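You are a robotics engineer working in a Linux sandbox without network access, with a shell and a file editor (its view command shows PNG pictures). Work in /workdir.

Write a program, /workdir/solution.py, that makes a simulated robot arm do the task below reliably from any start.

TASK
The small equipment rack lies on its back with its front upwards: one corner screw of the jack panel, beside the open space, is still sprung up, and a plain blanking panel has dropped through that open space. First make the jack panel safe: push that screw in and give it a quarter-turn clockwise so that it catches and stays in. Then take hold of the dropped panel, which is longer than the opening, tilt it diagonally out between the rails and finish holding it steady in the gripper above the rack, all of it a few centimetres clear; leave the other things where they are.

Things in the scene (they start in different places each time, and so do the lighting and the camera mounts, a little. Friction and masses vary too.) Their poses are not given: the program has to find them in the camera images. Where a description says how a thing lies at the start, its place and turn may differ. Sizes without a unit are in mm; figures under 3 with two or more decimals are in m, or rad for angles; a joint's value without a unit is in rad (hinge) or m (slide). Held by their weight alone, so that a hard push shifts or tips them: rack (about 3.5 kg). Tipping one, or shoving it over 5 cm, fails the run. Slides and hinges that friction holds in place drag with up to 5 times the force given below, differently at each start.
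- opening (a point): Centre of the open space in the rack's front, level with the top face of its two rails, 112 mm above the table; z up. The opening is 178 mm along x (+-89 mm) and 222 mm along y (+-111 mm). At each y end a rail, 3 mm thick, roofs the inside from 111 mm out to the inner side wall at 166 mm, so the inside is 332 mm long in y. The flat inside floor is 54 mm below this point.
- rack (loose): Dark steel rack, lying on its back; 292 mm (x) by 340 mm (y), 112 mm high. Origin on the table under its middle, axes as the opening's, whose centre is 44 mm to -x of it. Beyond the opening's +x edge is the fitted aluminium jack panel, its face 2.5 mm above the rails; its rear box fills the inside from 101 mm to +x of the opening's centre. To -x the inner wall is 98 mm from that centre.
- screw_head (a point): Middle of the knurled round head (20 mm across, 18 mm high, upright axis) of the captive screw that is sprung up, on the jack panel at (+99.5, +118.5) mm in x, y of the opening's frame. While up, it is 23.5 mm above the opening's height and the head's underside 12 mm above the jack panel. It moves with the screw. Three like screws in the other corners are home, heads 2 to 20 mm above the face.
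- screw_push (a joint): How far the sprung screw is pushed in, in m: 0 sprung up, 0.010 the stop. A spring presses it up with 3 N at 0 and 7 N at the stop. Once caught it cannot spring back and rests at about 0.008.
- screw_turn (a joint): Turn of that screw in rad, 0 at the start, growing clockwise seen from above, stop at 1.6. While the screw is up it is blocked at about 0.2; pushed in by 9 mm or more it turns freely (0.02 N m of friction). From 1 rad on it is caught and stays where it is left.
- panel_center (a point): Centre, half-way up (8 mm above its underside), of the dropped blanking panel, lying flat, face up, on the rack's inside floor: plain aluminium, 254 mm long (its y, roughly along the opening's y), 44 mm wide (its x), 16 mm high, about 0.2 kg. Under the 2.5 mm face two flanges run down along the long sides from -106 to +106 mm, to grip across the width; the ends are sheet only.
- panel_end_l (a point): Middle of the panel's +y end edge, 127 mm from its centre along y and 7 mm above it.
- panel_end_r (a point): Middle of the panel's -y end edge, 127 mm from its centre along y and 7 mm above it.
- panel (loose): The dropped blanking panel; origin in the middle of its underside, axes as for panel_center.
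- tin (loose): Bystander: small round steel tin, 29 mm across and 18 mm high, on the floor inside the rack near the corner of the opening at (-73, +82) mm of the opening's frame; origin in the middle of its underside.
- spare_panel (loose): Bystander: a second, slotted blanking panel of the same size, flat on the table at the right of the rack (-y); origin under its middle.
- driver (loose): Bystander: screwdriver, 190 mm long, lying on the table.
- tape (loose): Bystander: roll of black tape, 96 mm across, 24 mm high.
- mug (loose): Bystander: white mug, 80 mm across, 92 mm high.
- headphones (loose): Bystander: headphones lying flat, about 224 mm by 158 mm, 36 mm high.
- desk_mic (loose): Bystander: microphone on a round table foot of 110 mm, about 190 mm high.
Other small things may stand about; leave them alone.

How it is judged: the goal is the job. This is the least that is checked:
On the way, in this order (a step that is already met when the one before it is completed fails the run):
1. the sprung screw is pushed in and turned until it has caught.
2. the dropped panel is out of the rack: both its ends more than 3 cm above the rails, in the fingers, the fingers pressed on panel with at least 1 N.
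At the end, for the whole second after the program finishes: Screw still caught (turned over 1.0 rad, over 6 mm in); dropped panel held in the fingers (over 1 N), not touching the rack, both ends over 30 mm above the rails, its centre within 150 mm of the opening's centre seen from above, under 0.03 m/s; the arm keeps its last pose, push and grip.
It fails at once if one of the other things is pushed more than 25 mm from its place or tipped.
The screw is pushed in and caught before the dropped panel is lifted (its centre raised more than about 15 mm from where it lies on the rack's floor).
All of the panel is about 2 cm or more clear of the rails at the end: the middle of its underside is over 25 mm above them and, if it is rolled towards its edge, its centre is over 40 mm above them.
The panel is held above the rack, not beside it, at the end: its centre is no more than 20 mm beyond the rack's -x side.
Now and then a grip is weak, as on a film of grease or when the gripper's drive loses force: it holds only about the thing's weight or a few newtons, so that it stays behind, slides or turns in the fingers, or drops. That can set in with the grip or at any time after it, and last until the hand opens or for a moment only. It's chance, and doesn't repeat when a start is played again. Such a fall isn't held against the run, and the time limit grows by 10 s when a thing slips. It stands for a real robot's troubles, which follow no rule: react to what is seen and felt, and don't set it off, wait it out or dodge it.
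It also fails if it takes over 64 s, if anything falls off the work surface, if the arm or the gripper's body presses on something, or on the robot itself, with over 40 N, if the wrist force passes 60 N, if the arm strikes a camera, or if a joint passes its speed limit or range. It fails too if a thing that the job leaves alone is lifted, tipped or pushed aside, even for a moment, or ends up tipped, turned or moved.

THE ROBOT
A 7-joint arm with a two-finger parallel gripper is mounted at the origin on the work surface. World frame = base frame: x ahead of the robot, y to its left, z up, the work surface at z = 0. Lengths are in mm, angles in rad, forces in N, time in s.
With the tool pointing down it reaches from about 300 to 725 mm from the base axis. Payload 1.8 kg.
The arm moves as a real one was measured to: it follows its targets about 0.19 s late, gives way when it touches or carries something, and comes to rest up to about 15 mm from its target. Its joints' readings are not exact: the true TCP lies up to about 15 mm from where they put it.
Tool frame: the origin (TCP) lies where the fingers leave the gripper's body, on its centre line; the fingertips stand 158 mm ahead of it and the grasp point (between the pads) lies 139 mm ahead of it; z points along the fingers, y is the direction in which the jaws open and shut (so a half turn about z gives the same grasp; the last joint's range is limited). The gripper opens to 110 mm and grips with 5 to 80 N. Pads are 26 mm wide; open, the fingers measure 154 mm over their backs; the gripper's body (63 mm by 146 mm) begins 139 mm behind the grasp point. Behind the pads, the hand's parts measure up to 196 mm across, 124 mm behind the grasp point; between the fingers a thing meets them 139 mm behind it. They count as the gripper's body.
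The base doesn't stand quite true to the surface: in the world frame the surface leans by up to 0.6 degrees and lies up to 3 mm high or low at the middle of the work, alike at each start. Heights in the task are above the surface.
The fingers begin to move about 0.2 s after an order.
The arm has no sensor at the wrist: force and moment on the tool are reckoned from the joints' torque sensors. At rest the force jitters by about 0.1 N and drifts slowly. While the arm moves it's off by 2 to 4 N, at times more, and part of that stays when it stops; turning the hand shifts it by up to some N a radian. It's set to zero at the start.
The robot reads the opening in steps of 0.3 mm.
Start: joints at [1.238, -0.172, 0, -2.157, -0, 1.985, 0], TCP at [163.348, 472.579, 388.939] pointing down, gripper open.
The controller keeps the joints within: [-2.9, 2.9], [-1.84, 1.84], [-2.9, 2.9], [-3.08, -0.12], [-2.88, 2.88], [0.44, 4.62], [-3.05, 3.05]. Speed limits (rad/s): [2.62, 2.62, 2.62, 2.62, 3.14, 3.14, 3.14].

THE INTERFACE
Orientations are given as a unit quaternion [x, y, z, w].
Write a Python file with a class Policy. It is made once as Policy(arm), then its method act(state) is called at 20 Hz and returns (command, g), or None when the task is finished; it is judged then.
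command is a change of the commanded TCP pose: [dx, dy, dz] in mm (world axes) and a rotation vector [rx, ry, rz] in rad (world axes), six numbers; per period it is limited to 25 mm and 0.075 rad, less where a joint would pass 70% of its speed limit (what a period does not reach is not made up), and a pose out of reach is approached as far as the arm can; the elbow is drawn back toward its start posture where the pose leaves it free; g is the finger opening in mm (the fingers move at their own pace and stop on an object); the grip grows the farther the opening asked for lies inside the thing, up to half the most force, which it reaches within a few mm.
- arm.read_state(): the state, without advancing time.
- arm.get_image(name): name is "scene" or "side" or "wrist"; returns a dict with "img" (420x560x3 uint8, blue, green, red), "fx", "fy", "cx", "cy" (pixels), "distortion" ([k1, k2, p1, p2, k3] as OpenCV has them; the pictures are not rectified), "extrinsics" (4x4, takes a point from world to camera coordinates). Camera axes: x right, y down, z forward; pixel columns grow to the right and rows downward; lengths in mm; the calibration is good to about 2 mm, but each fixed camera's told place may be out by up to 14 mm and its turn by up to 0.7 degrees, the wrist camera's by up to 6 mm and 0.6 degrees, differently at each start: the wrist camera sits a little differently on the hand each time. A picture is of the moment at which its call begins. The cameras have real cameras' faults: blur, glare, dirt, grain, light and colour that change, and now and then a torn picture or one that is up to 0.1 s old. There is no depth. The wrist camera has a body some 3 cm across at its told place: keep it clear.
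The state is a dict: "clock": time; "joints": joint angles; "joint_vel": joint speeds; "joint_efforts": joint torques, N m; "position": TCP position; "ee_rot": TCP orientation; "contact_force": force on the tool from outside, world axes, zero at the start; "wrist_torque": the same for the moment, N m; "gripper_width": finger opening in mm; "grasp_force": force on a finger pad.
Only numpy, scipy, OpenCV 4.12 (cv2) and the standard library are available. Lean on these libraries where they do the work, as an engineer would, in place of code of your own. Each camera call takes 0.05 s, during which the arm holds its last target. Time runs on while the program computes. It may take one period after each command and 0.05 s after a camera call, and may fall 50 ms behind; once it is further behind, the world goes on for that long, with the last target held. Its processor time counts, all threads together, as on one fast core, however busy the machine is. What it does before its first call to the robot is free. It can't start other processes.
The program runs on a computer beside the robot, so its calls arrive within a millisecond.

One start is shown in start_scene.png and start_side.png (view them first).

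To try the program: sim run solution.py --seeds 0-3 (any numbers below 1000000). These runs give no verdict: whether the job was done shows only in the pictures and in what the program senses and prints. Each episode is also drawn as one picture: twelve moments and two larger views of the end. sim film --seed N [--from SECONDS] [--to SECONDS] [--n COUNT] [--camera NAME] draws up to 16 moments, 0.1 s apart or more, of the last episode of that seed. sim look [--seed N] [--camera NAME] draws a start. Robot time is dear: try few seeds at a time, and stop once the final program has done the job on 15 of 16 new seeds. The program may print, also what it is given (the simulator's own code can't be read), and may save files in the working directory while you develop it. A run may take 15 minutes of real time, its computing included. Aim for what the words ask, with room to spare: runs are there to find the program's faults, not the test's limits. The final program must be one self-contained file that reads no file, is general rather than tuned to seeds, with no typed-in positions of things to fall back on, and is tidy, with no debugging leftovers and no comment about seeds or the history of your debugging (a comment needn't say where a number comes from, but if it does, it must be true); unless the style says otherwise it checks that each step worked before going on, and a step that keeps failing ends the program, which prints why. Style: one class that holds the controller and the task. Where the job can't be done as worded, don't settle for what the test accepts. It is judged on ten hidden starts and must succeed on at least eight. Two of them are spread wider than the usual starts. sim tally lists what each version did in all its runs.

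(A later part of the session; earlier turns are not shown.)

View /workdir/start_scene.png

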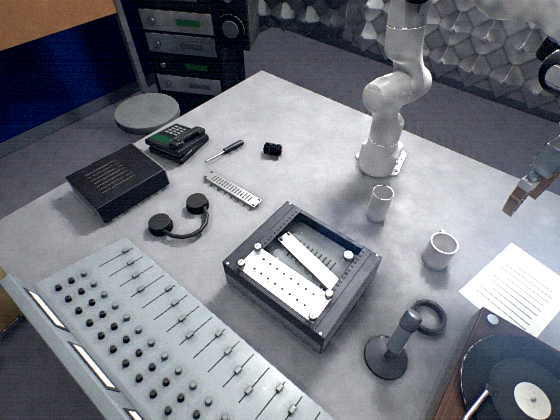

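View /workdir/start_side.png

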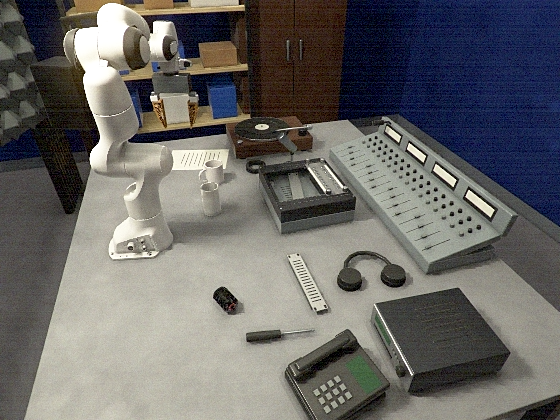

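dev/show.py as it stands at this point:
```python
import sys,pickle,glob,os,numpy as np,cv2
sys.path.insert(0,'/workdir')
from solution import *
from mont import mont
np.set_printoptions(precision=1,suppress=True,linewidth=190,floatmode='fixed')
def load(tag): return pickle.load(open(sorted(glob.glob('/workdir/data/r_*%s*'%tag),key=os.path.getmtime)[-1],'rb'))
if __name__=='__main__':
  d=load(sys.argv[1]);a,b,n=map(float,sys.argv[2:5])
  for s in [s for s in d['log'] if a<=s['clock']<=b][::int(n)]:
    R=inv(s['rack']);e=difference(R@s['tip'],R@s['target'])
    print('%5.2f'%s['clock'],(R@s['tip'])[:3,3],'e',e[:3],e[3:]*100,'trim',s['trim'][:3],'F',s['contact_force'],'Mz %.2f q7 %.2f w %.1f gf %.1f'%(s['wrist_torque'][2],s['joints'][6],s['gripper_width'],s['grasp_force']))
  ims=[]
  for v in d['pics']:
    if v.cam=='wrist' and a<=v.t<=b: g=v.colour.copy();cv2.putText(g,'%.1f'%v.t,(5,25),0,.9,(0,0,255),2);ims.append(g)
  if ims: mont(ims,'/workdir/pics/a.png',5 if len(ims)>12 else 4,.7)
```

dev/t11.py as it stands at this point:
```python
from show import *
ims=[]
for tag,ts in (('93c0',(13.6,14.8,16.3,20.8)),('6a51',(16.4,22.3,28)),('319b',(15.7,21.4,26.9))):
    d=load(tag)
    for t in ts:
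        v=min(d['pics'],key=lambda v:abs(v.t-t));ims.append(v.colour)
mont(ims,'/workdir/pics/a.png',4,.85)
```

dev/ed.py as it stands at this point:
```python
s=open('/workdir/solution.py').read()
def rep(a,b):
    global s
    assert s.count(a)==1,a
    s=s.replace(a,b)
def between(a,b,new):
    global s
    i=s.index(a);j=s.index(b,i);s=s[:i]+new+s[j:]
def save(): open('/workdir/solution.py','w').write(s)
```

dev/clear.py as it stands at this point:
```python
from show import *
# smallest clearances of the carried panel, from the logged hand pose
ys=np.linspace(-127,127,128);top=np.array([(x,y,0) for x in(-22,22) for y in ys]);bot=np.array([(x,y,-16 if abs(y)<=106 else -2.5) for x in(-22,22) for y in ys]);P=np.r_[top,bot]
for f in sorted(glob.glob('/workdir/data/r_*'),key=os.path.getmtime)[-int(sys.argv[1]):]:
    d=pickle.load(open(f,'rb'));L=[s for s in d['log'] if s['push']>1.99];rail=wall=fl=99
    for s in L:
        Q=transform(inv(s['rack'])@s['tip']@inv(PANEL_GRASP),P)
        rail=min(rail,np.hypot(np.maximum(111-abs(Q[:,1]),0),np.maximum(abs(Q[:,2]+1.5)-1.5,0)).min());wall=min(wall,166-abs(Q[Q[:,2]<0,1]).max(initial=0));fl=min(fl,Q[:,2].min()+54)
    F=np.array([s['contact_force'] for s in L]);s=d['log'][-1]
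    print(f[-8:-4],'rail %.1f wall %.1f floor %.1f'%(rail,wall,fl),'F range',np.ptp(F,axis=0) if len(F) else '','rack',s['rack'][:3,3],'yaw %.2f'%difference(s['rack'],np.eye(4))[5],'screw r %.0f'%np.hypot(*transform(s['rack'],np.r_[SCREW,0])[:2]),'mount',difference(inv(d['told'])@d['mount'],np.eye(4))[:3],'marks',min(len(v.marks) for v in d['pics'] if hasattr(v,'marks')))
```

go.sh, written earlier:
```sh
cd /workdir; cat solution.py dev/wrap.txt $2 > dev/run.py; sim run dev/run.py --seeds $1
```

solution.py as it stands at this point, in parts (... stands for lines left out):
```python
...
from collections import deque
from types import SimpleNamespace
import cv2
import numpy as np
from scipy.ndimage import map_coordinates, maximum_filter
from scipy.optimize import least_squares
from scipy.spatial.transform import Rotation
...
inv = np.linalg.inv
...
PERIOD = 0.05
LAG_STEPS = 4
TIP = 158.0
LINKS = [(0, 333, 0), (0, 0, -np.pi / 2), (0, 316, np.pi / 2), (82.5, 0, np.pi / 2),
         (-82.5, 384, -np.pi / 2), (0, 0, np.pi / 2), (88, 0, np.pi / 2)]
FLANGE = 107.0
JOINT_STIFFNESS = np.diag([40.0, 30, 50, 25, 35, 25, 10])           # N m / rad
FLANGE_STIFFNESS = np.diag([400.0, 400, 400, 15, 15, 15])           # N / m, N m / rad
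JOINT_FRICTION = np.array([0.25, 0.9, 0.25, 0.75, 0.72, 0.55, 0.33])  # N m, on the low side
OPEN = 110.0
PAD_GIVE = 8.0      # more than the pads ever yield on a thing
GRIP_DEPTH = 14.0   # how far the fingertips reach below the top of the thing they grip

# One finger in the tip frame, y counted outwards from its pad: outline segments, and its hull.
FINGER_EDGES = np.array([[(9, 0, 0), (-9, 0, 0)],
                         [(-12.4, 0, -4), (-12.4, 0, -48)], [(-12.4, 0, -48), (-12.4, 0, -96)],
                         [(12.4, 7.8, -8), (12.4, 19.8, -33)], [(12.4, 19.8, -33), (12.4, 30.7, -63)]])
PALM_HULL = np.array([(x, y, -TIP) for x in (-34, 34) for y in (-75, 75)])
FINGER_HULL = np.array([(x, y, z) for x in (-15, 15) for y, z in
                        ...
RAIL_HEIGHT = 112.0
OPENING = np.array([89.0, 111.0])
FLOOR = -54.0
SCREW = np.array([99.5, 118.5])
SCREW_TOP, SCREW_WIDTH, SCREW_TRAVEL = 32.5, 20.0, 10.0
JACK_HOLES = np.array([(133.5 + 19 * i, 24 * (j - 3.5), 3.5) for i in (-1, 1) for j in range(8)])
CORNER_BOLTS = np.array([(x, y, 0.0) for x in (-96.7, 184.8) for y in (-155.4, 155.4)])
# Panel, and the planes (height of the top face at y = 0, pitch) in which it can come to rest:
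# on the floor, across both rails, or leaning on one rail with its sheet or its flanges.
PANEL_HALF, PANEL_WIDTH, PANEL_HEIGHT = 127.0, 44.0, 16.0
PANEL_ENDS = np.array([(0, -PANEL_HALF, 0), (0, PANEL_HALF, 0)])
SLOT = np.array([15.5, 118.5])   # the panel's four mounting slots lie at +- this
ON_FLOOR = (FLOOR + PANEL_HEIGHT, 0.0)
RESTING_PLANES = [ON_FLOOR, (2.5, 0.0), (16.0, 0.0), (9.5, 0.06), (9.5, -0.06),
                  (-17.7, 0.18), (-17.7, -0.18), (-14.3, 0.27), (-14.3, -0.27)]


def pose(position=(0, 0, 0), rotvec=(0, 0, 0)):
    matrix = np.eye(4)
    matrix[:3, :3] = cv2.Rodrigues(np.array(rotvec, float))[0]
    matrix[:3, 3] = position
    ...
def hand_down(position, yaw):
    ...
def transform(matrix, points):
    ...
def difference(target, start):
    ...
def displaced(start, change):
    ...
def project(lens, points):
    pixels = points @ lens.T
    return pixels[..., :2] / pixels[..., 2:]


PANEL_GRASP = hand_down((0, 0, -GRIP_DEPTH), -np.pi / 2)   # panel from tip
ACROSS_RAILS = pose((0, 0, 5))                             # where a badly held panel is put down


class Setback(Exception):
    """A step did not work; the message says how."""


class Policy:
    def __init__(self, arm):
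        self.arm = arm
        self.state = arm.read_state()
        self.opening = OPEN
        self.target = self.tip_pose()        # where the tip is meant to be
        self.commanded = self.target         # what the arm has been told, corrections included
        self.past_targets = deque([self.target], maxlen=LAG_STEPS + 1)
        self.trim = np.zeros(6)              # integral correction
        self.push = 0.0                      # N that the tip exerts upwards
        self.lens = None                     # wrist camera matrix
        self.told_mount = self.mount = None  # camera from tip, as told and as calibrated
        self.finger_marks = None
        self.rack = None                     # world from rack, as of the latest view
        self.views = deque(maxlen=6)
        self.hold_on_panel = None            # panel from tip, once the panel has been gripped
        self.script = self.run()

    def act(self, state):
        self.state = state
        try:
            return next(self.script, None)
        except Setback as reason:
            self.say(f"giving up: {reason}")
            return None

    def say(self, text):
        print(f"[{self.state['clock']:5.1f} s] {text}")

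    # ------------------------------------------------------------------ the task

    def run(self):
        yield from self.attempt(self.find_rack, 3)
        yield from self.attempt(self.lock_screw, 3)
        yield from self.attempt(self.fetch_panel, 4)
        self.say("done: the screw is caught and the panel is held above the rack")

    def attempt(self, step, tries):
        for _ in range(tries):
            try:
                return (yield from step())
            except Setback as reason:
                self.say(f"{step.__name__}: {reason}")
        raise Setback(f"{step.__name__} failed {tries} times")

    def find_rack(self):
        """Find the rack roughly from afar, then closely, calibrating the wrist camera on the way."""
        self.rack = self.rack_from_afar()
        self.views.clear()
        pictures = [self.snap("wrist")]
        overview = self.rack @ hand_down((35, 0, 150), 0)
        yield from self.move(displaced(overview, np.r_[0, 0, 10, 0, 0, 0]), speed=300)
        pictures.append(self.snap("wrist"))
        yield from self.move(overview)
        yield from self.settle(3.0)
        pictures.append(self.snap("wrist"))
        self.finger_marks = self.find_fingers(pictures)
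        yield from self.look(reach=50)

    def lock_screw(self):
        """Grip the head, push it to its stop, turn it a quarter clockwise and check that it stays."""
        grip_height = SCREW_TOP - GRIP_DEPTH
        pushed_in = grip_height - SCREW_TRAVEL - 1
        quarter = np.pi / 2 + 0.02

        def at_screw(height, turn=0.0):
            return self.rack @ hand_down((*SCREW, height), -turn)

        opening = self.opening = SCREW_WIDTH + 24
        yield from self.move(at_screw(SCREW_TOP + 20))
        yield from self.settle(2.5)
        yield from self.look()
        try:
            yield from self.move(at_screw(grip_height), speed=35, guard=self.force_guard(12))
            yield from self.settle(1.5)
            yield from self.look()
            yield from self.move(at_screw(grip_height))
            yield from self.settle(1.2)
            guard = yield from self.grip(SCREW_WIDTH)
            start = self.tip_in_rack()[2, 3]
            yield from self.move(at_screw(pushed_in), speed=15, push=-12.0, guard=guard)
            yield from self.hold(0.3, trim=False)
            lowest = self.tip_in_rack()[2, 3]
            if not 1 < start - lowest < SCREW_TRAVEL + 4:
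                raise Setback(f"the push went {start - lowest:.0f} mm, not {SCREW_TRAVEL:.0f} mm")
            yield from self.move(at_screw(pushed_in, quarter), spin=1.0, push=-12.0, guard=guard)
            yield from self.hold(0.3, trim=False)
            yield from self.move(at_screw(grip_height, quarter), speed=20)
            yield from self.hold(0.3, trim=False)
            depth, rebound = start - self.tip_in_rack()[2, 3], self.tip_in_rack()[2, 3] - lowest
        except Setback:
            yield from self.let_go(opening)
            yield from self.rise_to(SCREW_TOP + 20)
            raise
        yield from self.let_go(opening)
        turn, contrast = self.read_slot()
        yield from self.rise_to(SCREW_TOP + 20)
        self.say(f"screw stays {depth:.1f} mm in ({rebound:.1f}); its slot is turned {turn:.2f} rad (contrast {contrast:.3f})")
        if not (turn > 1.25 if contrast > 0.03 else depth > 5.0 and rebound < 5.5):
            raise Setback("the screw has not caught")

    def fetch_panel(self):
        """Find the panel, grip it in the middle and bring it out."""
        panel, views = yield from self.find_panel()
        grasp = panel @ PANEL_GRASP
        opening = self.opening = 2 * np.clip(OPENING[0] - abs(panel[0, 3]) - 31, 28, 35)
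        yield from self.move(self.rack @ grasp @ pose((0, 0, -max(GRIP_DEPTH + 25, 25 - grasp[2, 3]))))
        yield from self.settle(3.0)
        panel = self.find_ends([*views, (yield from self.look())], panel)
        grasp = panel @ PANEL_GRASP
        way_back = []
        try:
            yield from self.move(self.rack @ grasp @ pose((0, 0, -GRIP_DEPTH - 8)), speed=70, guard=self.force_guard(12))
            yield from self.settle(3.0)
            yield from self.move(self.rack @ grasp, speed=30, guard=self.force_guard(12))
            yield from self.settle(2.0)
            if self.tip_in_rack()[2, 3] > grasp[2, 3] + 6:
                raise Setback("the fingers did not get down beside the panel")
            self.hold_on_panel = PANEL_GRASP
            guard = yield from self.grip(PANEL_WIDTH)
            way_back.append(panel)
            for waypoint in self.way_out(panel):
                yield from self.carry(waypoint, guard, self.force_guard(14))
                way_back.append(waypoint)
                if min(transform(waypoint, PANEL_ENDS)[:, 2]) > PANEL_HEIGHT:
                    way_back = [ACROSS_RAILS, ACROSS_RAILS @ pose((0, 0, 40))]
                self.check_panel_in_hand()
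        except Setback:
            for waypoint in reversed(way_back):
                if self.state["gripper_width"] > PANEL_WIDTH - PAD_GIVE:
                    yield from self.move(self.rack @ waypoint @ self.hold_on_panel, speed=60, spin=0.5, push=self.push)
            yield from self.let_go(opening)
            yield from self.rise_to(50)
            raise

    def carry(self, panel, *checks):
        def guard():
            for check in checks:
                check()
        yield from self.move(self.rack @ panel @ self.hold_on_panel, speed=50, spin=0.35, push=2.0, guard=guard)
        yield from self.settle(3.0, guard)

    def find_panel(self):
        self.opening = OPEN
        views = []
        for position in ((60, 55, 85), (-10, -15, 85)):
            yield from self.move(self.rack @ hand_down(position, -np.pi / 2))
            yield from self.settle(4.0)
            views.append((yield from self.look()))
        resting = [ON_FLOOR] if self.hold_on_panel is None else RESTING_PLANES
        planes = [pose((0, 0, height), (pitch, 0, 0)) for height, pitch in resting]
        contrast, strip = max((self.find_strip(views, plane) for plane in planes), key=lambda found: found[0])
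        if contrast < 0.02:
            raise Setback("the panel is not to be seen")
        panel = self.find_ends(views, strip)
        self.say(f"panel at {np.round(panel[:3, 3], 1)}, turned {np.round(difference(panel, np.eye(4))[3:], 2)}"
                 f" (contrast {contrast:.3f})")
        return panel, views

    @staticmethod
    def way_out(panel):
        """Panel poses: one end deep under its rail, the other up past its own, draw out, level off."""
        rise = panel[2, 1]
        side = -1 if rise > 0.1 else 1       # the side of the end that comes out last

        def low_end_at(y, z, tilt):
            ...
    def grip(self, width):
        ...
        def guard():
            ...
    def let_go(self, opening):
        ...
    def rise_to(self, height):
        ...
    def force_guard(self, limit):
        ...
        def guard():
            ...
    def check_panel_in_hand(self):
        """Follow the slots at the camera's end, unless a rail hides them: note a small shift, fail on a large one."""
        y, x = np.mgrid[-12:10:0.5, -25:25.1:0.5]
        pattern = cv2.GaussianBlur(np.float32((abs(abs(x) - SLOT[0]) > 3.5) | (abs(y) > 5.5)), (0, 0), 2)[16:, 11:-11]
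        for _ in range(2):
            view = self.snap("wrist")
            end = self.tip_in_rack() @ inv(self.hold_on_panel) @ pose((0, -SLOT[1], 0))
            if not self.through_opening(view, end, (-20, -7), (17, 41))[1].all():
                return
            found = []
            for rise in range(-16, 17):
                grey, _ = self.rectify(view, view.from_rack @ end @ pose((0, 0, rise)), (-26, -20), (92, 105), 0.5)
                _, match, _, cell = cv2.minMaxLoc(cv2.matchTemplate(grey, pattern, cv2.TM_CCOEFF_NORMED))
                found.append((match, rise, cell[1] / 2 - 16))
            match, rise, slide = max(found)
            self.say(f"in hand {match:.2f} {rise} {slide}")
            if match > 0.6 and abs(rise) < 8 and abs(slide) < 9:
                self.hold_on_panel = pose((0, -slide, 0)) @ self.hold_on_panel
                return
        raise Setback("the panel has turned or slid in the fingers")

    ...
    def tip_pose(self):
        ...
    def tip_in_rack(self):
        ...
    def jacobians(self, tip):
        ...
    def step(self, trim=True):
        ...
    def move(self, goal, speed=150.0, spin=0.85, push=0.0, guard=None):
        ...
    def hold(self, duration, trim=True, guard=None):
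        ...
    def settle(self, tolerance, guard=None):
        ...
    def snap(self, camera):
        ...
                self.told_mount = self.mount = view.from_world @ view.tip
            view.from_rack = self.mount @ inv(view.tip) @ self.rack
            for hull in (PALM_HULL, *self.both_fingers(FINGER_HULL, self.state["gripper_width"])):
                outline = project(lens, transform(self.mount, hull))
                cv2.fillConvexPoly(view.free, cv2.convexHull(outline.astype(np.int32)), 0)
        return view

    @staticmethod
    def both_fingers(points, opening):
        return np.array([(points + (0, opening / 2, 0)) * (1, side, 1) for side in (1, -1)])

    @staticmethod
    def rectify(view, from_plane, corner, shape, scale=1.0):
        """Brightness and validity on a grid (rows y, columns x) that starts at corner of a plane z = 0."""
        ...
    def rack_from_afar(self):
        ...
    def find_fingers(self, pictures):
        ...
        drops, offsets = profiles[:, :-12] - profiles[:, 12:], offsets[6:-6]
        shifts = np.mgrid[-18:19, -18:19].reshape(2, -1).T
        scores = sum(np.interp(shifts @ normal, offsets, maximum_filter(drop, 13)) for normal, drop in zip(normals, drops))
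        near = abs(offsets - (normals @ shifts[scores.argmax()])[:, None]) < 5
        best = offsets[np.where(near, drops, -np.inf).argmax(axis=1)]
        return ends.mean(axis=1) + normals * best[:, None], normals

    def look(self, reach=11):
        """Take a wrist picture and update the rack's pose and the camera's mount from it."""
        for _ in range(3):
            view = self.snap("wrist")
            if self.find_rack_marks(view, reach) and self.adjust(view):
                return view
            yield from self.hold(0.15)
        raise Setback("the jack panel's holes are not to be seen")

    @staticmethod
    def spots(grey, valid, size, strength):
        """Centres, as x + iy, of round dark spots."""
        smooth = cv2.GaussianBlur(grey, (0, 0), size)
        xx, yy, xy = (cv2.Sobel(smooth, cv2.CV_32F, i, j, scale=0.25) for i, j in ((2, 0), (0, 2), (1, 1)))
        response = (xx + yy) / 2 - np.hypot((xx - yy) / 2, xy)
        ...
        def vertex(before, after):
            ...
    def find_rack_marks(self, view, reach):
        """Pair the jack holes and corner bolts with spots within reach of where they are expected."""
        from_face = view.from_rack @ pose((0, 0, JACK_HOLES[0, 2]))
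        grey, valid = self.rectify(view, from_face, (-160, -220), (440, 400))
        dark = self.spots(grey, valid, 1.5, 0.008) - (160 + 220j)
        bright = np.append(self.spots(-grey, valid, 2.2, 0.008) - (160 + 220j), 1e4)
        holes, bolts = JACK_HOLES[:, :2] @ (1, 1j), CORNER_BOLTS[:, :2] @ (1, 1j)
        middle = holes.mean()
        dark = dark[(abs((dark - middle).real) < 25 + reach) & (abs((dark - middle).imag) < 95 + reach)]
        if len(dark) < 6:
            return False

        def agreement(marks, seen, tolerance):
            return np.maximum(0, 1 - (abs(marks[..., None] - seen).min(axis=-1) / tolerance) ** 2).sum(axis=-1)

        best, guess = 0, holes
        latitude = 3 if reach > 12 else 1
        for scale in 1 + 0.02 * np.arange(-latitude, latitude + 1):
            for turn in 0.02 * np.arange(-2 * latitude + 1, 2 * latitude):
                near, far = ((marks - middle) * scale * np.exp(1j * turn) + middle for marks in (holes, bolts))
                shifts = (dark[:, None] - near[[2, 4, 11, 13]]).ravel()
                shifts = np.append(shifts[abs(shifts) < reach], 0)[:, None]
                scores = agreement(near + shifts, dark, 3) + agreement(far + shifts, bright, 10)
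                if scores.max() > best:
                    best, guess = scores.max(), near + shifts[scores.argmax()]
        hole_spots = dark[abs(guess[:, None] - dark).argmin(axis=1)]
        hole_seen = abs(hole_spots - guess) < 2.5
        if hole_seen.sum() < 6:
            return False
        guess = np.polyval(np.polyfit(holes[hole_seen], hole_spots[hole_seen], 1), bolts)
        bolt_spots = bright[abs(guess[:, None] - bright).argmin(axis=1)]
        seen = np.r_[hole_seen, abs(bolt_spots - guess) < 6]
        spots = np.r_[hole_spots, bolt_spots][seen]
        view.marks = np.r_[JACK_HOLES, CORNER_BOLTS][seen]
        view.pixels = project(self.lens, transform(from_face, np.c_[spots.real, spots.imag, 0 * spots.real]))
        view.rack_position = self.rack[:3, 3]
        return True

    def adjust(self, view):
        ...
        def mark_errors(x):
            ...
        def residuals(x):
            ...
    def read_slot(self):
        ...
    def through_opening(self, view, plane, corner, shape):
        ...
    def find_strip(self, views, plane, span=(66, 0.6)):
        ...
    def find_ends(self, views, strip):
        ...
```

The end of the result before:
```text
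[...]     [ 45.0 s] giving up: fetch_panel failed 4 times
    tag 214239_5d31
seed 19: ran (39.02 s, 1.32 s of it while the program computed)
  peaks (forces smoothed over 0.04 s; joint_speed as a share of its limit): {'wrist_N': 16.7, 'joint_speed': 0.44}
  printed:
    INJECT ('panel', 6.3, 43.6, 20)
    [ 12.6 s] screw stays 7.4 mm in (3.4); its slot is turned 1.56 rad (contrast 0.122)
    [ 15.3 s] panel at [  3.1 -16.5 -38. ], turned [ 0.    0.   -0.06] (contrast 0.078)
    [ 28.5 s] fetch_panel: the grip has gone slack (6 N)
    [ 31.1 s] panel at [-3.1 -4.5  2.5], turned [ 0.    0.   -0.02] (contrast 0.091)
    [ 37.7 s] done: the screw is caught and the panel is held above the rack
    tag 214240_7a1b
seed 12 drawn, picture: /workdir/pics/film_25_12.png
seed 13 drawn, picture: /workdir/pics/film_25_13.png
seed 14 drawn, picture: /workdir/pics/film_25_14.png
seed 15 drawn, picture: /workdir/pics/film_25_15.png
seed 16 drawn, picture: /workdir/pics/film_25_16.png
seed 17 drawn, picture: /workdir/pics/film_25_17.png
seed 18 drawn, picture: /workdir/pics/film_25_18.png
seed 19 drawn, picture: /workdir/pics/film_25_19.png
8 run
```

```bash
cd /workdir/dev; cat > t11.py <<'E'
from show import *
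ims=[]
for tag,ts in (('9dce',(22.3,24.3)),('5d31',(24.5,29.3,30.5,33.8)),('3d39',(25.6,26.8,29.8)),('b83d',(28,29.2,32))):
    d=load(tag)
    for t in ts:
        v=min(d['pics'],key=lambda v:abs(v.t-t));g=v.colour.copy();g[v.free==0]//=2;ims.append(g)
mont(ims,'/workdir/pics/a.png',4,.85)
E
python3 t11.py; python3 show.py 5d31 22.5 28 4 ;python3 t11.py; sim film --seed 18 --from 23 --to 29 --n 8 --camera wrist
```

View /workdir/pics/a.png

```text
22.52 [-0.4 20.6 -5.3] e [-0.4  0.4  0.8] [ 0.2 -0.3 -0.1] trim [ 0.9 -1.1  4.3] F [ 4.3 -1.7 -2.8] Mz -0.71 q7 1.88 w 41.3 gf 40.0
22.77 [-0.6 19.6 -5.5] e [-0.6  0.3  0.3] [ 0.1 -0.2 -0.2] trim [ 1.1 -1.0  4.0] F [ 4.2 -1.9 -2.9] Mz -0.73 q7 1.88 w 41.3 gf 40.0
22.97 [-0.7 18.9 -5.6] e [-0.7  7.2 -2.1] [ 0.1 -0.2 -0.4] trim [ 1.1 -1.0  4.0] F [ 4.2 -1.6 -2.9] Mz -0.74 q7 1.88 w 41.3 gf 40.0
23.17 [-0.7 12.9 -5.0] e [-0.7 16.2 -6.0] [ 0.1 -0.1 -0.7] trim [ 1.1 -1.0  4.0] F [ 4.3 -1.3 -3.8] Mz -0.73 q7 1.87 w 41.3 gf 40.0
23.37 [-0.4 -0.3 -1.6] e [-0.4 19.8 -7.7] [-0.1 -0.0 -0.7] trim [ 1.1 -1.0  4.0] F [ 3.5 -1.1 -3.5] Mz -0.58 q7 1.84 w 41.3 gf 40.0
23.57 [ -0.4 -17.7   4.1] e [-0.4 14.1 -5.6] [-0.2 -0.1 -0.7] trim [ 1.1 -1.0  4.0] F [ 3.2 -0.7 -2.9] Mz -0.44 q7 1.81 w 43.5 gf 2.1
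23.77 [  1.3 -32.1  10.4] e [ 1.3  2.9 -0.3] [-0.4 -0.5 -0.7] trim [ 1.1 -1.0  4.0] F [ 3.7 -1.9 -0.1] Mz -0.58 q7 1.78 w 43.5 gf 0.0
23.97 [  2.4 -36.8  14.0] e [ 2.4 -7.4  5.0] [-0.4 -0.9 -0.5] trim [ 0.7 -0.9  3.7] F [ 4.1 -1.5 -0.7] Mz -0.61 q7 1.77 w 43.5 gf 0.0
24.17 [  2.7 -34.4  13.6] e [  2.7 -21.9   9.8] [-0.4 -0.9 -0.2] trim [ 0.7 -0.9  3.7] F [ 4.5 -3.1  0.1] Mz -0.80 q7 1.77 w 43.5 gf 0.0
24.37 [  2.8 -19.8   9.7] e [  2.8 -27.3  12.0] [-0.3 -0.9 -0.1] trim [ 0.7 -0.9  3.7] F [ 4.7 -4.4  0.8] Mz -1.01 q7 1.80 w 43.5 gf 0.0
24.57 [2.7 2.9 3.0] e [  2.7 -16.3   8.8] [-0.1 -0.9  0.1] trim [ 0.7 -0.9  3.7] F [ 4.5 -2.9  0.5] Mz -0.92 q7 1.84 w 43.5 gf 0.0
24.77 [ 2.6 18.1 -1.9] e [ 2.6 -2.6  4.5] [-0.1 -0.8  0.2] trim [ 0.5 -0.8  3.3] F [ 4.8 -4.6  0.1] Mz -1.24 q7 1.87 w 43.5 gf 0.0
24.97 [ 2.2 20.3 -3.3] e [ 2.2 -1.5 14.3] [-10.3  -0.7   0.0] trim [ 0.5 -0.8  3.3] F [ 5.8 -4.3  1.1] Mz -1.22 q7 1.87 w 43.5 gf 0.0
25.17 [  0.5  27.2 -11.2] e [ 0.5  3.5 24.4] [-18.4  -0.0  -0.1] trim [ 0.5 -0.8  3.3] F [ 4.7 -1.0  2.1] Mz -0.88 q7 1.78 w 43.5 gf 0.0
25.37 [ -0.8  24.7 -27.2] e [-0.8  0.8 11.8] [-6.1  0.4 -0.4] trim [ 0.5 -0.8  3.3] F [ 3.2 -0.7  1.8] Mz -0.49 q7 1.55 w 43.5 gf 0.3
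25.57 [ -1.1  16.4 -36.0] e [-4.5  2.6  3.0] [-0.9  0.2  1.1] trim [ 0.5 -0.8  3.3] F [ 3.1 -1.2  2.0] Mz -0.53 q7 1.46 w 43.5 gf 0.7
25.77 [  1.3  15.5 -35.9] e [-8.5 20.4  3.1] [-0.5 -0.0  3.8] trim [ 0.5 -0.8  3.3] F [ 2.8  0.8 -0.1] Mz -0.49 q7 1.46 w 43.5 gf 0.7
25.97 [  7.7   1.0 -35.0] e [-4.1 12.0  4.0] [-0.5 -0.5  2.1] trim [ 0.5 -0.8  3.3] F [ 4.2  0.1 -0.1] Mz -0.58 q7 1.46 w 43.5 gf 0.7
26.17 [ 12.3 -11.5 -34.2] e [ 0.5 -0.5 17.1] [-0.6 -0.7  0.0] trim [ 0.5 -0.8  3.3] F [2.7 0.2 1.8] Mz -0.33 q7 1.46 w 43.5 gf 0.7
26.37 [ 12.8 -12.2 -39.6] e [ 0.1 -0.1 -3.8] [-0.0  0.1  0.0] trim [ 0.5 -0.8  3.3] F [ 4.5 -1.3  1.9] Mz -0.64 q7 1.46 w 43.5 gf 0.8
26.57 [ 12.2 -12.1 -39.4] e [-0.4  0.0 -3.6] [0.0 0.2 0.0] trim [ 0.5 -0.8  3.3] F [ 3.9 -1.6 -0.8] Mz -0.68 q7 1.46 w 43.5 gf 0.9
26.77 [ 12.7 -12.1 -37.3] e [ 0.1 -0.0 -1.5] [-0.0 -0.0  0.0] trim [ 0.5 -0.8  3.3] F [ 2.9 -2.1  0.2] Mz -0.60 q7 1.46 w 69.4 gf 0.0
26.97 [ 13.0 -12.2 -36.7] e [ 0.3 -0.1 -4.8] [-0.0 -0.1  0.0] trim [ 0.4 -0.8  3.6] F [ 3.0 -1.5 -0.0] Mz -0.55 q7 1.46 w 69.9 gf 0.0
27.17 [ 12.2 -12.0 -34.9] e [ -0.5   0.1 -21.4] [ 0.0  0.2 -0.0] trim [ 0.4 -0.8  3.6] F [ 3.3 -1.4 -1.3] Mz -0.58 q7 1.46 w 69.9 gf 0.0
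27.37 [ 13.0 -12.1 -21.0] e [  0.3  -0.0 -36.0] [ 0.1  0.4 -0.0] trim [ 0.4 -0.8  3.6] F [ 3.5 -1.9 -2.5] Mz -0.65 q7 1.46 w 69.9 gf 0.0
27.57 [ 14.3 -12.5   7.0] e [  1.6  -0.4 -32.9] [0.2 0.3 0.0] trim [ 0.4 -0.8  3.6] F [ 5.1 -1.9 -2.7] Mz -0.81 q7 1.46 w 69.9 gf 0.0
27.77 [ 14.5 -12.2  36.6] e [  1.9  -0.1 -14.0] [ 0.1 -0.1  0.1] trim [ 0.4 -0.8  3.6] F [ 3.7 -2.5  0.7] Mz -0.76 q7 1.46 w 69.9 gf 0.0
27.97 [ 13.7 -11.8  52.4] e [-0.6 -2.0  0.1] [ 0.2 -0.4 -0.1] trim [ 0.3 -0.8  3.5] F [ 4.4 -1.4  0.2] Mz -0.71 q7 1.46 w 69.9 gf 0.0
picture: /workdir/dev/pics/part_0_18.png
```

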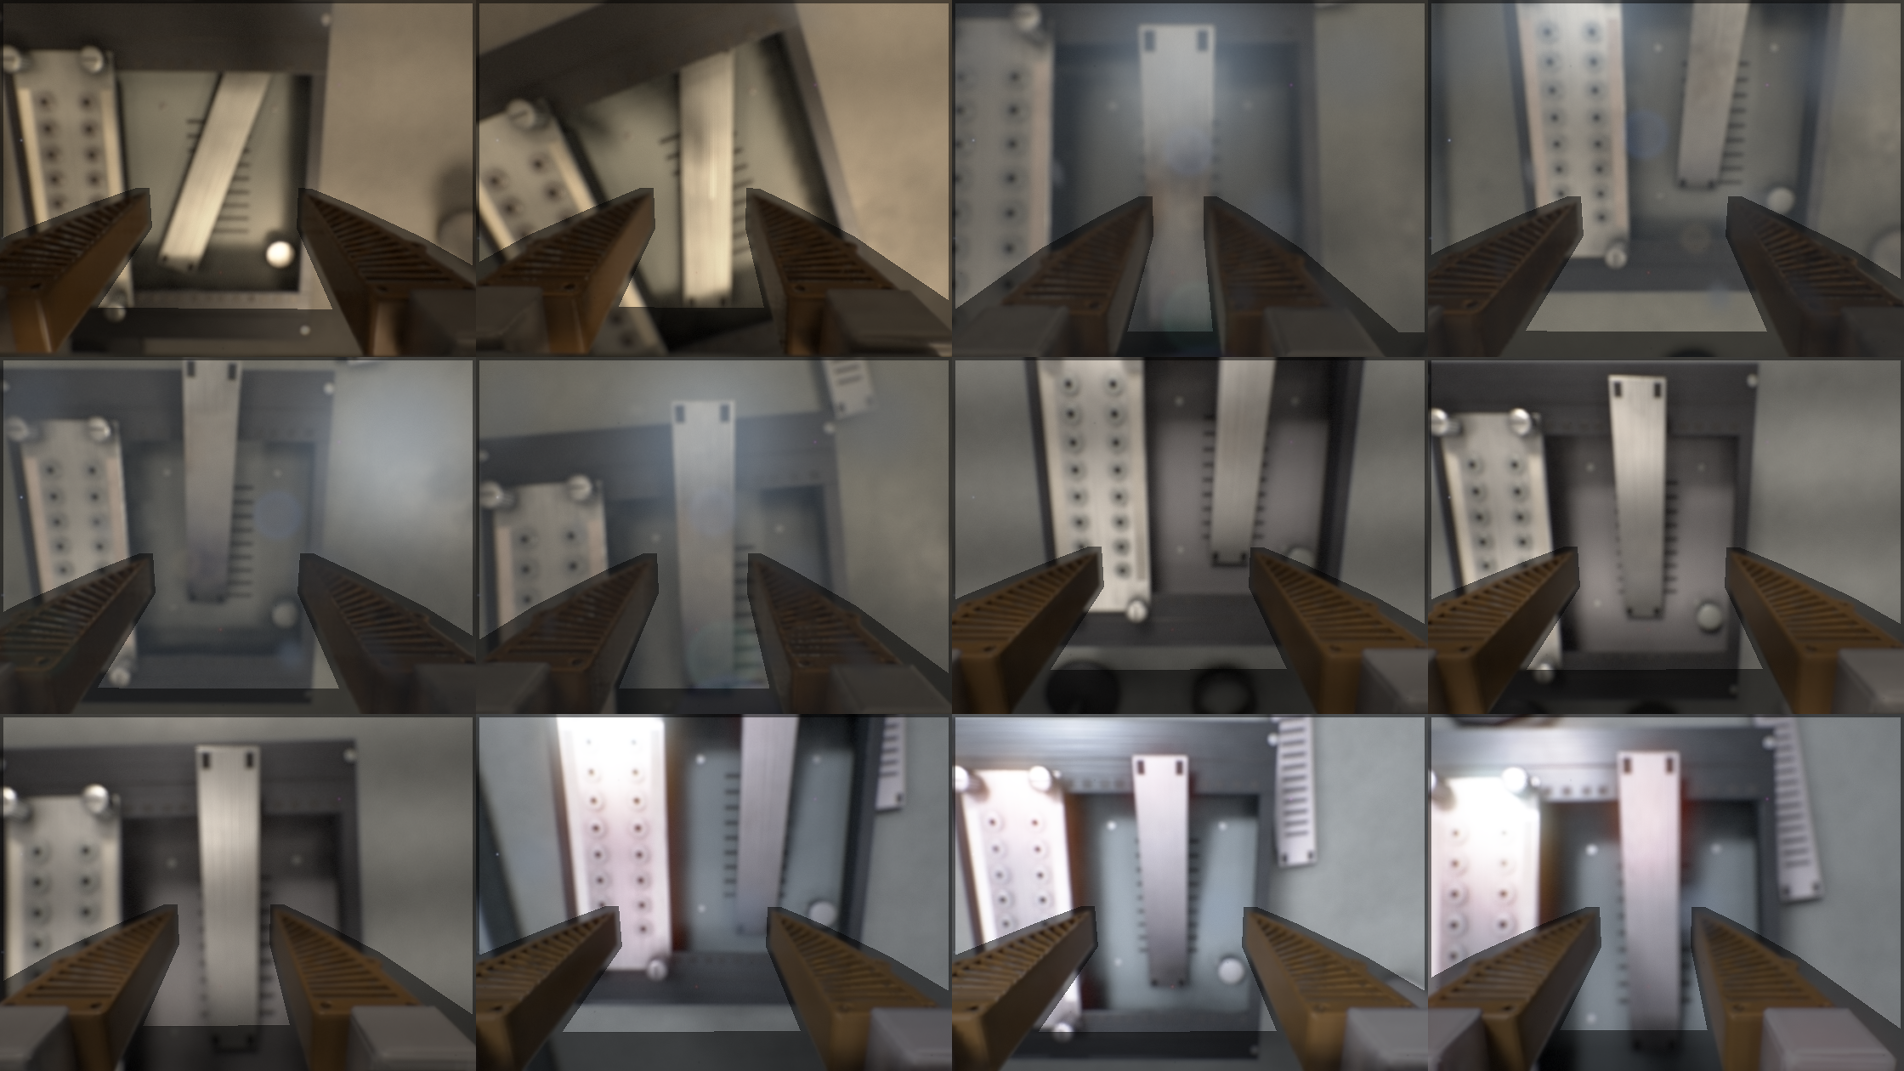

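```bash
cd /workdir/dev; python3 - <<'E'
from ed import *
between("    def look(self","    @staticmethod\n    def spots",'''    def look(self, reach=11):
        """Take a wrist picture and, if it shows enough of the jack panel, update the rack's pose and the mount."""
        for _ in range(2):
            view = self.snap("wrist")
            if self.find_rack_marks(view, reach) and self.adjust(view):
                break
            yield from self.hold(0.1)
        return view

''')
rep('''        yield from self.look(reach=50)
''','''        yield from self.look(reach=50)
        if not self.views:
            raise Setback("the jack panel's holes are not to be seen")
''')
rep('''        for _ in range(tries):
            try:''','''        """Run a step until it works, each time from a slightly different viewpoint."""
        for self.view_shift in VIEW_SHIFTS:
            try:''')
rep("def attempt(self, step, tries)","def attempt(self, step)")
rep("failed {tries} times","failed {len(VIEW_SHIFTS)} times")
rep('''        yield from self.attempt(self.find_rack, 3)
        yield from self.attempt(self.lock_screw, 3)
        yield from self.attempt(self.fetch_panel, 4)
''','''        for step in (self.find_rack, self.lock_screw, self.fetch_panel):
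            yield from self.attempt(step)
''')
rep("hand_down((35, 0, 150), 0)","hand_down(self.view_shift + (35, 0, 150), 0)")
rep("hand_down(position, -np.pi / 2)","hand_down(self.view_shift / 2 + position, -np.pi / 2)")
rep("OPEN = 110.0\n","OPEN = 110.0\nVIEW_SHIFTS = np.array([(0, 0, 0), (30, -40, 10), (20, 40, 20), (-10, -20, 30)], float)   # one for each try\n")
rep("        self.script =","        self.end_rise = None                 # height at which the held panel's end was first seen\n        self.view_shift = VIEW_SHIFTS[0]\n        self.script =")
rep("self.hold_on_panel = PANEL_GRASP","self.hold_on_panel, self.end_rise = PANEL_GRASP, None")
rep('''            if match > 0.6 and abs(rise) < 8 and abs(slide) < 9:
''','''            first_rise = rise if self.end_rise is None else self.end_rise
            if match > 0.6 and abs(rise) < 8 and abs(rise - first_rise) < 5 and abs(slide) < 9:
                self.end_rise = first_rise
''')
rep("(-14.3, 0.27), (-14.3, -0.27)]","(-14.3, 0.27), (-14.3, -0.27), (-21.5, 0.33), (-21.5, -0.33)]")
rep("depth, rebound = start - self.tip_in_rack()[2, 3], self.tip_in_rack()[2, 3] - lowest","rebound = self.tip_in_rack()[2, 3] - lowest")
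rep("screw stays {depth:.1f} mm in ({rebound:.1f});","the screw came back {rebound:.1f} mm;")
rep("depth > 5.0 and rebound < 5.5","rebound < 5.5")
rep('''        best, guess = 0, holes
''','''        smooth = cv2.blur(grey, (15, 9))

        def ends_agreement(inside, outside):
            """Tells the rows of holes apart: the bright jack panel must end where it should."""
            bright_side, dark_side = (map_coordinates(smooth, [z.imag + 220, z.real + 160], order=0, mode="nearest")
                                      for z in (inside, outside))
            return np.clip((bright_side - dark_side) / 0.3, -1, 1).sum(axis=-1)

        best, guess = 0, holes
''')
rep('''                near, far = ((marks - middle) * scale * np.exp(1j * turn) + middle for marks in (holes, bolts))
''','''                near, far, inside, outside = ((marks - middle) * scale * np.exp(1j * turn) + middle
                                              for marks in (holes, bolts, middle + ends * 117, middle + ends * 137))
''')
rep("        middle = holes.mean()\n","        middle, ends = holes.mean(), np.array([-1j, 1j])\n")
rep("scores = agreement(near + shifts, dark, 3) + agreement(far + shifts, bright, 10)","scores = (agreement(near + shifts, dark, 3) + agreement(far + shifts, bright, 10)\n                          + ends_agreement(inside + shifts, outside + shifts))")
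save()
E
echo "[('screw',2.25,22,9),('screw',2.4,22,9),('screw',0.2,19.8,9),('panel',0,43.9,20)]" > plans; rm -f ../data/lock*; sh go.sh 17-20 dev/inj.txt | grep -v "in hand 0.9"; python3 clear.py 4
```

```text
seed 17: ran (28.97 s, 0.33 s of it while the program computed)
  peaks (forces smoothed over 0.04 s; joint_speed as a share of its limit): {'wrist_N': 15.33, 'joint_speed': 0.43}
  printed:
    INJECT ('screw', 2.4, 22, 9)
    [ 12.9 s] the screw came back 12.3 mm; its slot is turned 1.40 rad (contrast 0.076)
    [ 15.6 s] panel at [  5.8 -12.7 -38. ], turned [ 0.    0.   -0.35] (contrast 0.081)
    [ 27.6 s] done: the screw is caught and the panel is held above the rack
    tag 214379_8446
seed 18: ran (52.72 s, 2.62 s of it while the program computed)
  peaks (forces smoothed over 0.04 s; joint_speed as a share of its limit): {'wrist_N': 16.6, 'joint_speed': 0.44}
  printed:
    INJECT ('screw', 0.2, 19.8, 9)
    [  9.4 s] lock_screw: the grip has gone slack (2 N)
    [ 17.1 s] the screw came back 3.4 mm; its slot is turned 1.64 rad (contrast 0.098)
    [ 19.7 s] panel at [ 11.6  -9.5 -38. ], turned [ 0.    0.   -0.06] (contrast 0.062)
    [ 26.2 s] fetch_panel: the grip has gone slack (6 N)
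    [ 28.7 s] panel at [ 16.  -10.5 -38. ], turned [ 0.    0.   -0.07] (contrast 0.062)
    [ 36.2 s] fetch_panel: it has slipped out of the fingers
    [ 38.9 s] panel at [ 18.2 -10.5 -38. ], turned [ 0.    0.   -0.08] (contrast 0.062)
    [ 51.4 s] done: the screw is caught and the panel is held above the rack
    tag 214379_736e
seed 19: ran (36.22 s, 0.32 s of it while the program computed)
  peaks (forces smoothed over 0.04 s; joint_speed as a share of its limit): {'wrist_N': 17.29, 'joint_speed': 0.45}
  printed:
    INJECT ('screw', 2.25, 22, 9)
    [ 11.5 s] lock_screw: the grip has gone slack (8 N)
    [ 21.0 s] the screw came back 1.2 mm; its slot is turned 1.64 rad (contrast 0.117)
    [ 23.7 s] panel at [  2.9 -15.5 -38. ], turned [ 0.    0.   -0.06] (contrast 0.078)
    [ 34.9 s] done: the screw is caught and the panel is held above the rack
    tag 214379_1c35
seed 20: ran (38.83 s, 1.43 s of it while the program computed)
  peaks (forces smoothed over 0.04 s; joint_speed as a share of its limit): {'wrist_N': 15.72, 'joint_speed': 0.44}
  printed:
    INJECT ('panel', 0, 43.9, 20)
    [ 13.2 s] the screw came back 3.4 mm; its slot is turned 1.64 rad (contrast 0.115)
    [ 16.0 s] panel at [  6.7 -10.3 -38. ], turned [ 0.    0.   -0.18] (contrast 0.080)
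    [ 22.4 s] fetch_panel: the grip has gone slack (5 N)
    [ 24.9 s] panel at [ 11.7 -10.3 -38. ], turned [ 0.    0.   -0.18] (contrast 0.080)
    [ 37.5 s] done: the screw is caught and the panel is held above the rack
    tag 214379_a974
seed 17 drawn, picture: /workdir/pics/film_29_17.png
seed 18 drawn, picture: /workdir/pics/film_29_18.png
seed 19 drawn, picture: /workdir/pics/film_29_19.png
seed 20 drawn, picture: /workdir/pics/film_29_20.png
4 run
8446 rail 9.3 wall 9.4 floor 1.1 F range [4.2 3.9 3.6] rack [581.6  57.9 112.7] yaw 0.08 screw r 696 mount [ 2.7 -1.6 -6.3] marks 10
1c35 rail 4.0 wall 11.4 floor 1.0 F range [3.4 5.7 2.6] rack [ 514.8 -160.9  112.5] yaw 0.16 screw r 594 mount [-1.3 -3.9 -1.3] marks 9
a974 rail 7.0 wall 11.1 floor 1.3 F range [3.7 5.4 4.6] rack [554.4 -82.3 112.7] yaw -0.11 screw r 667 mount [-0.7 -0.6 -4.4] marks 7
736e rail 7.4 wall 10.8 floor 1.1 F range [2.6 4.2 6.5] rack [531.4 -24.7 114.8] yaw 0.12 screw r 625 mount [-3.4 -0.1 -4.4] marks 8
```

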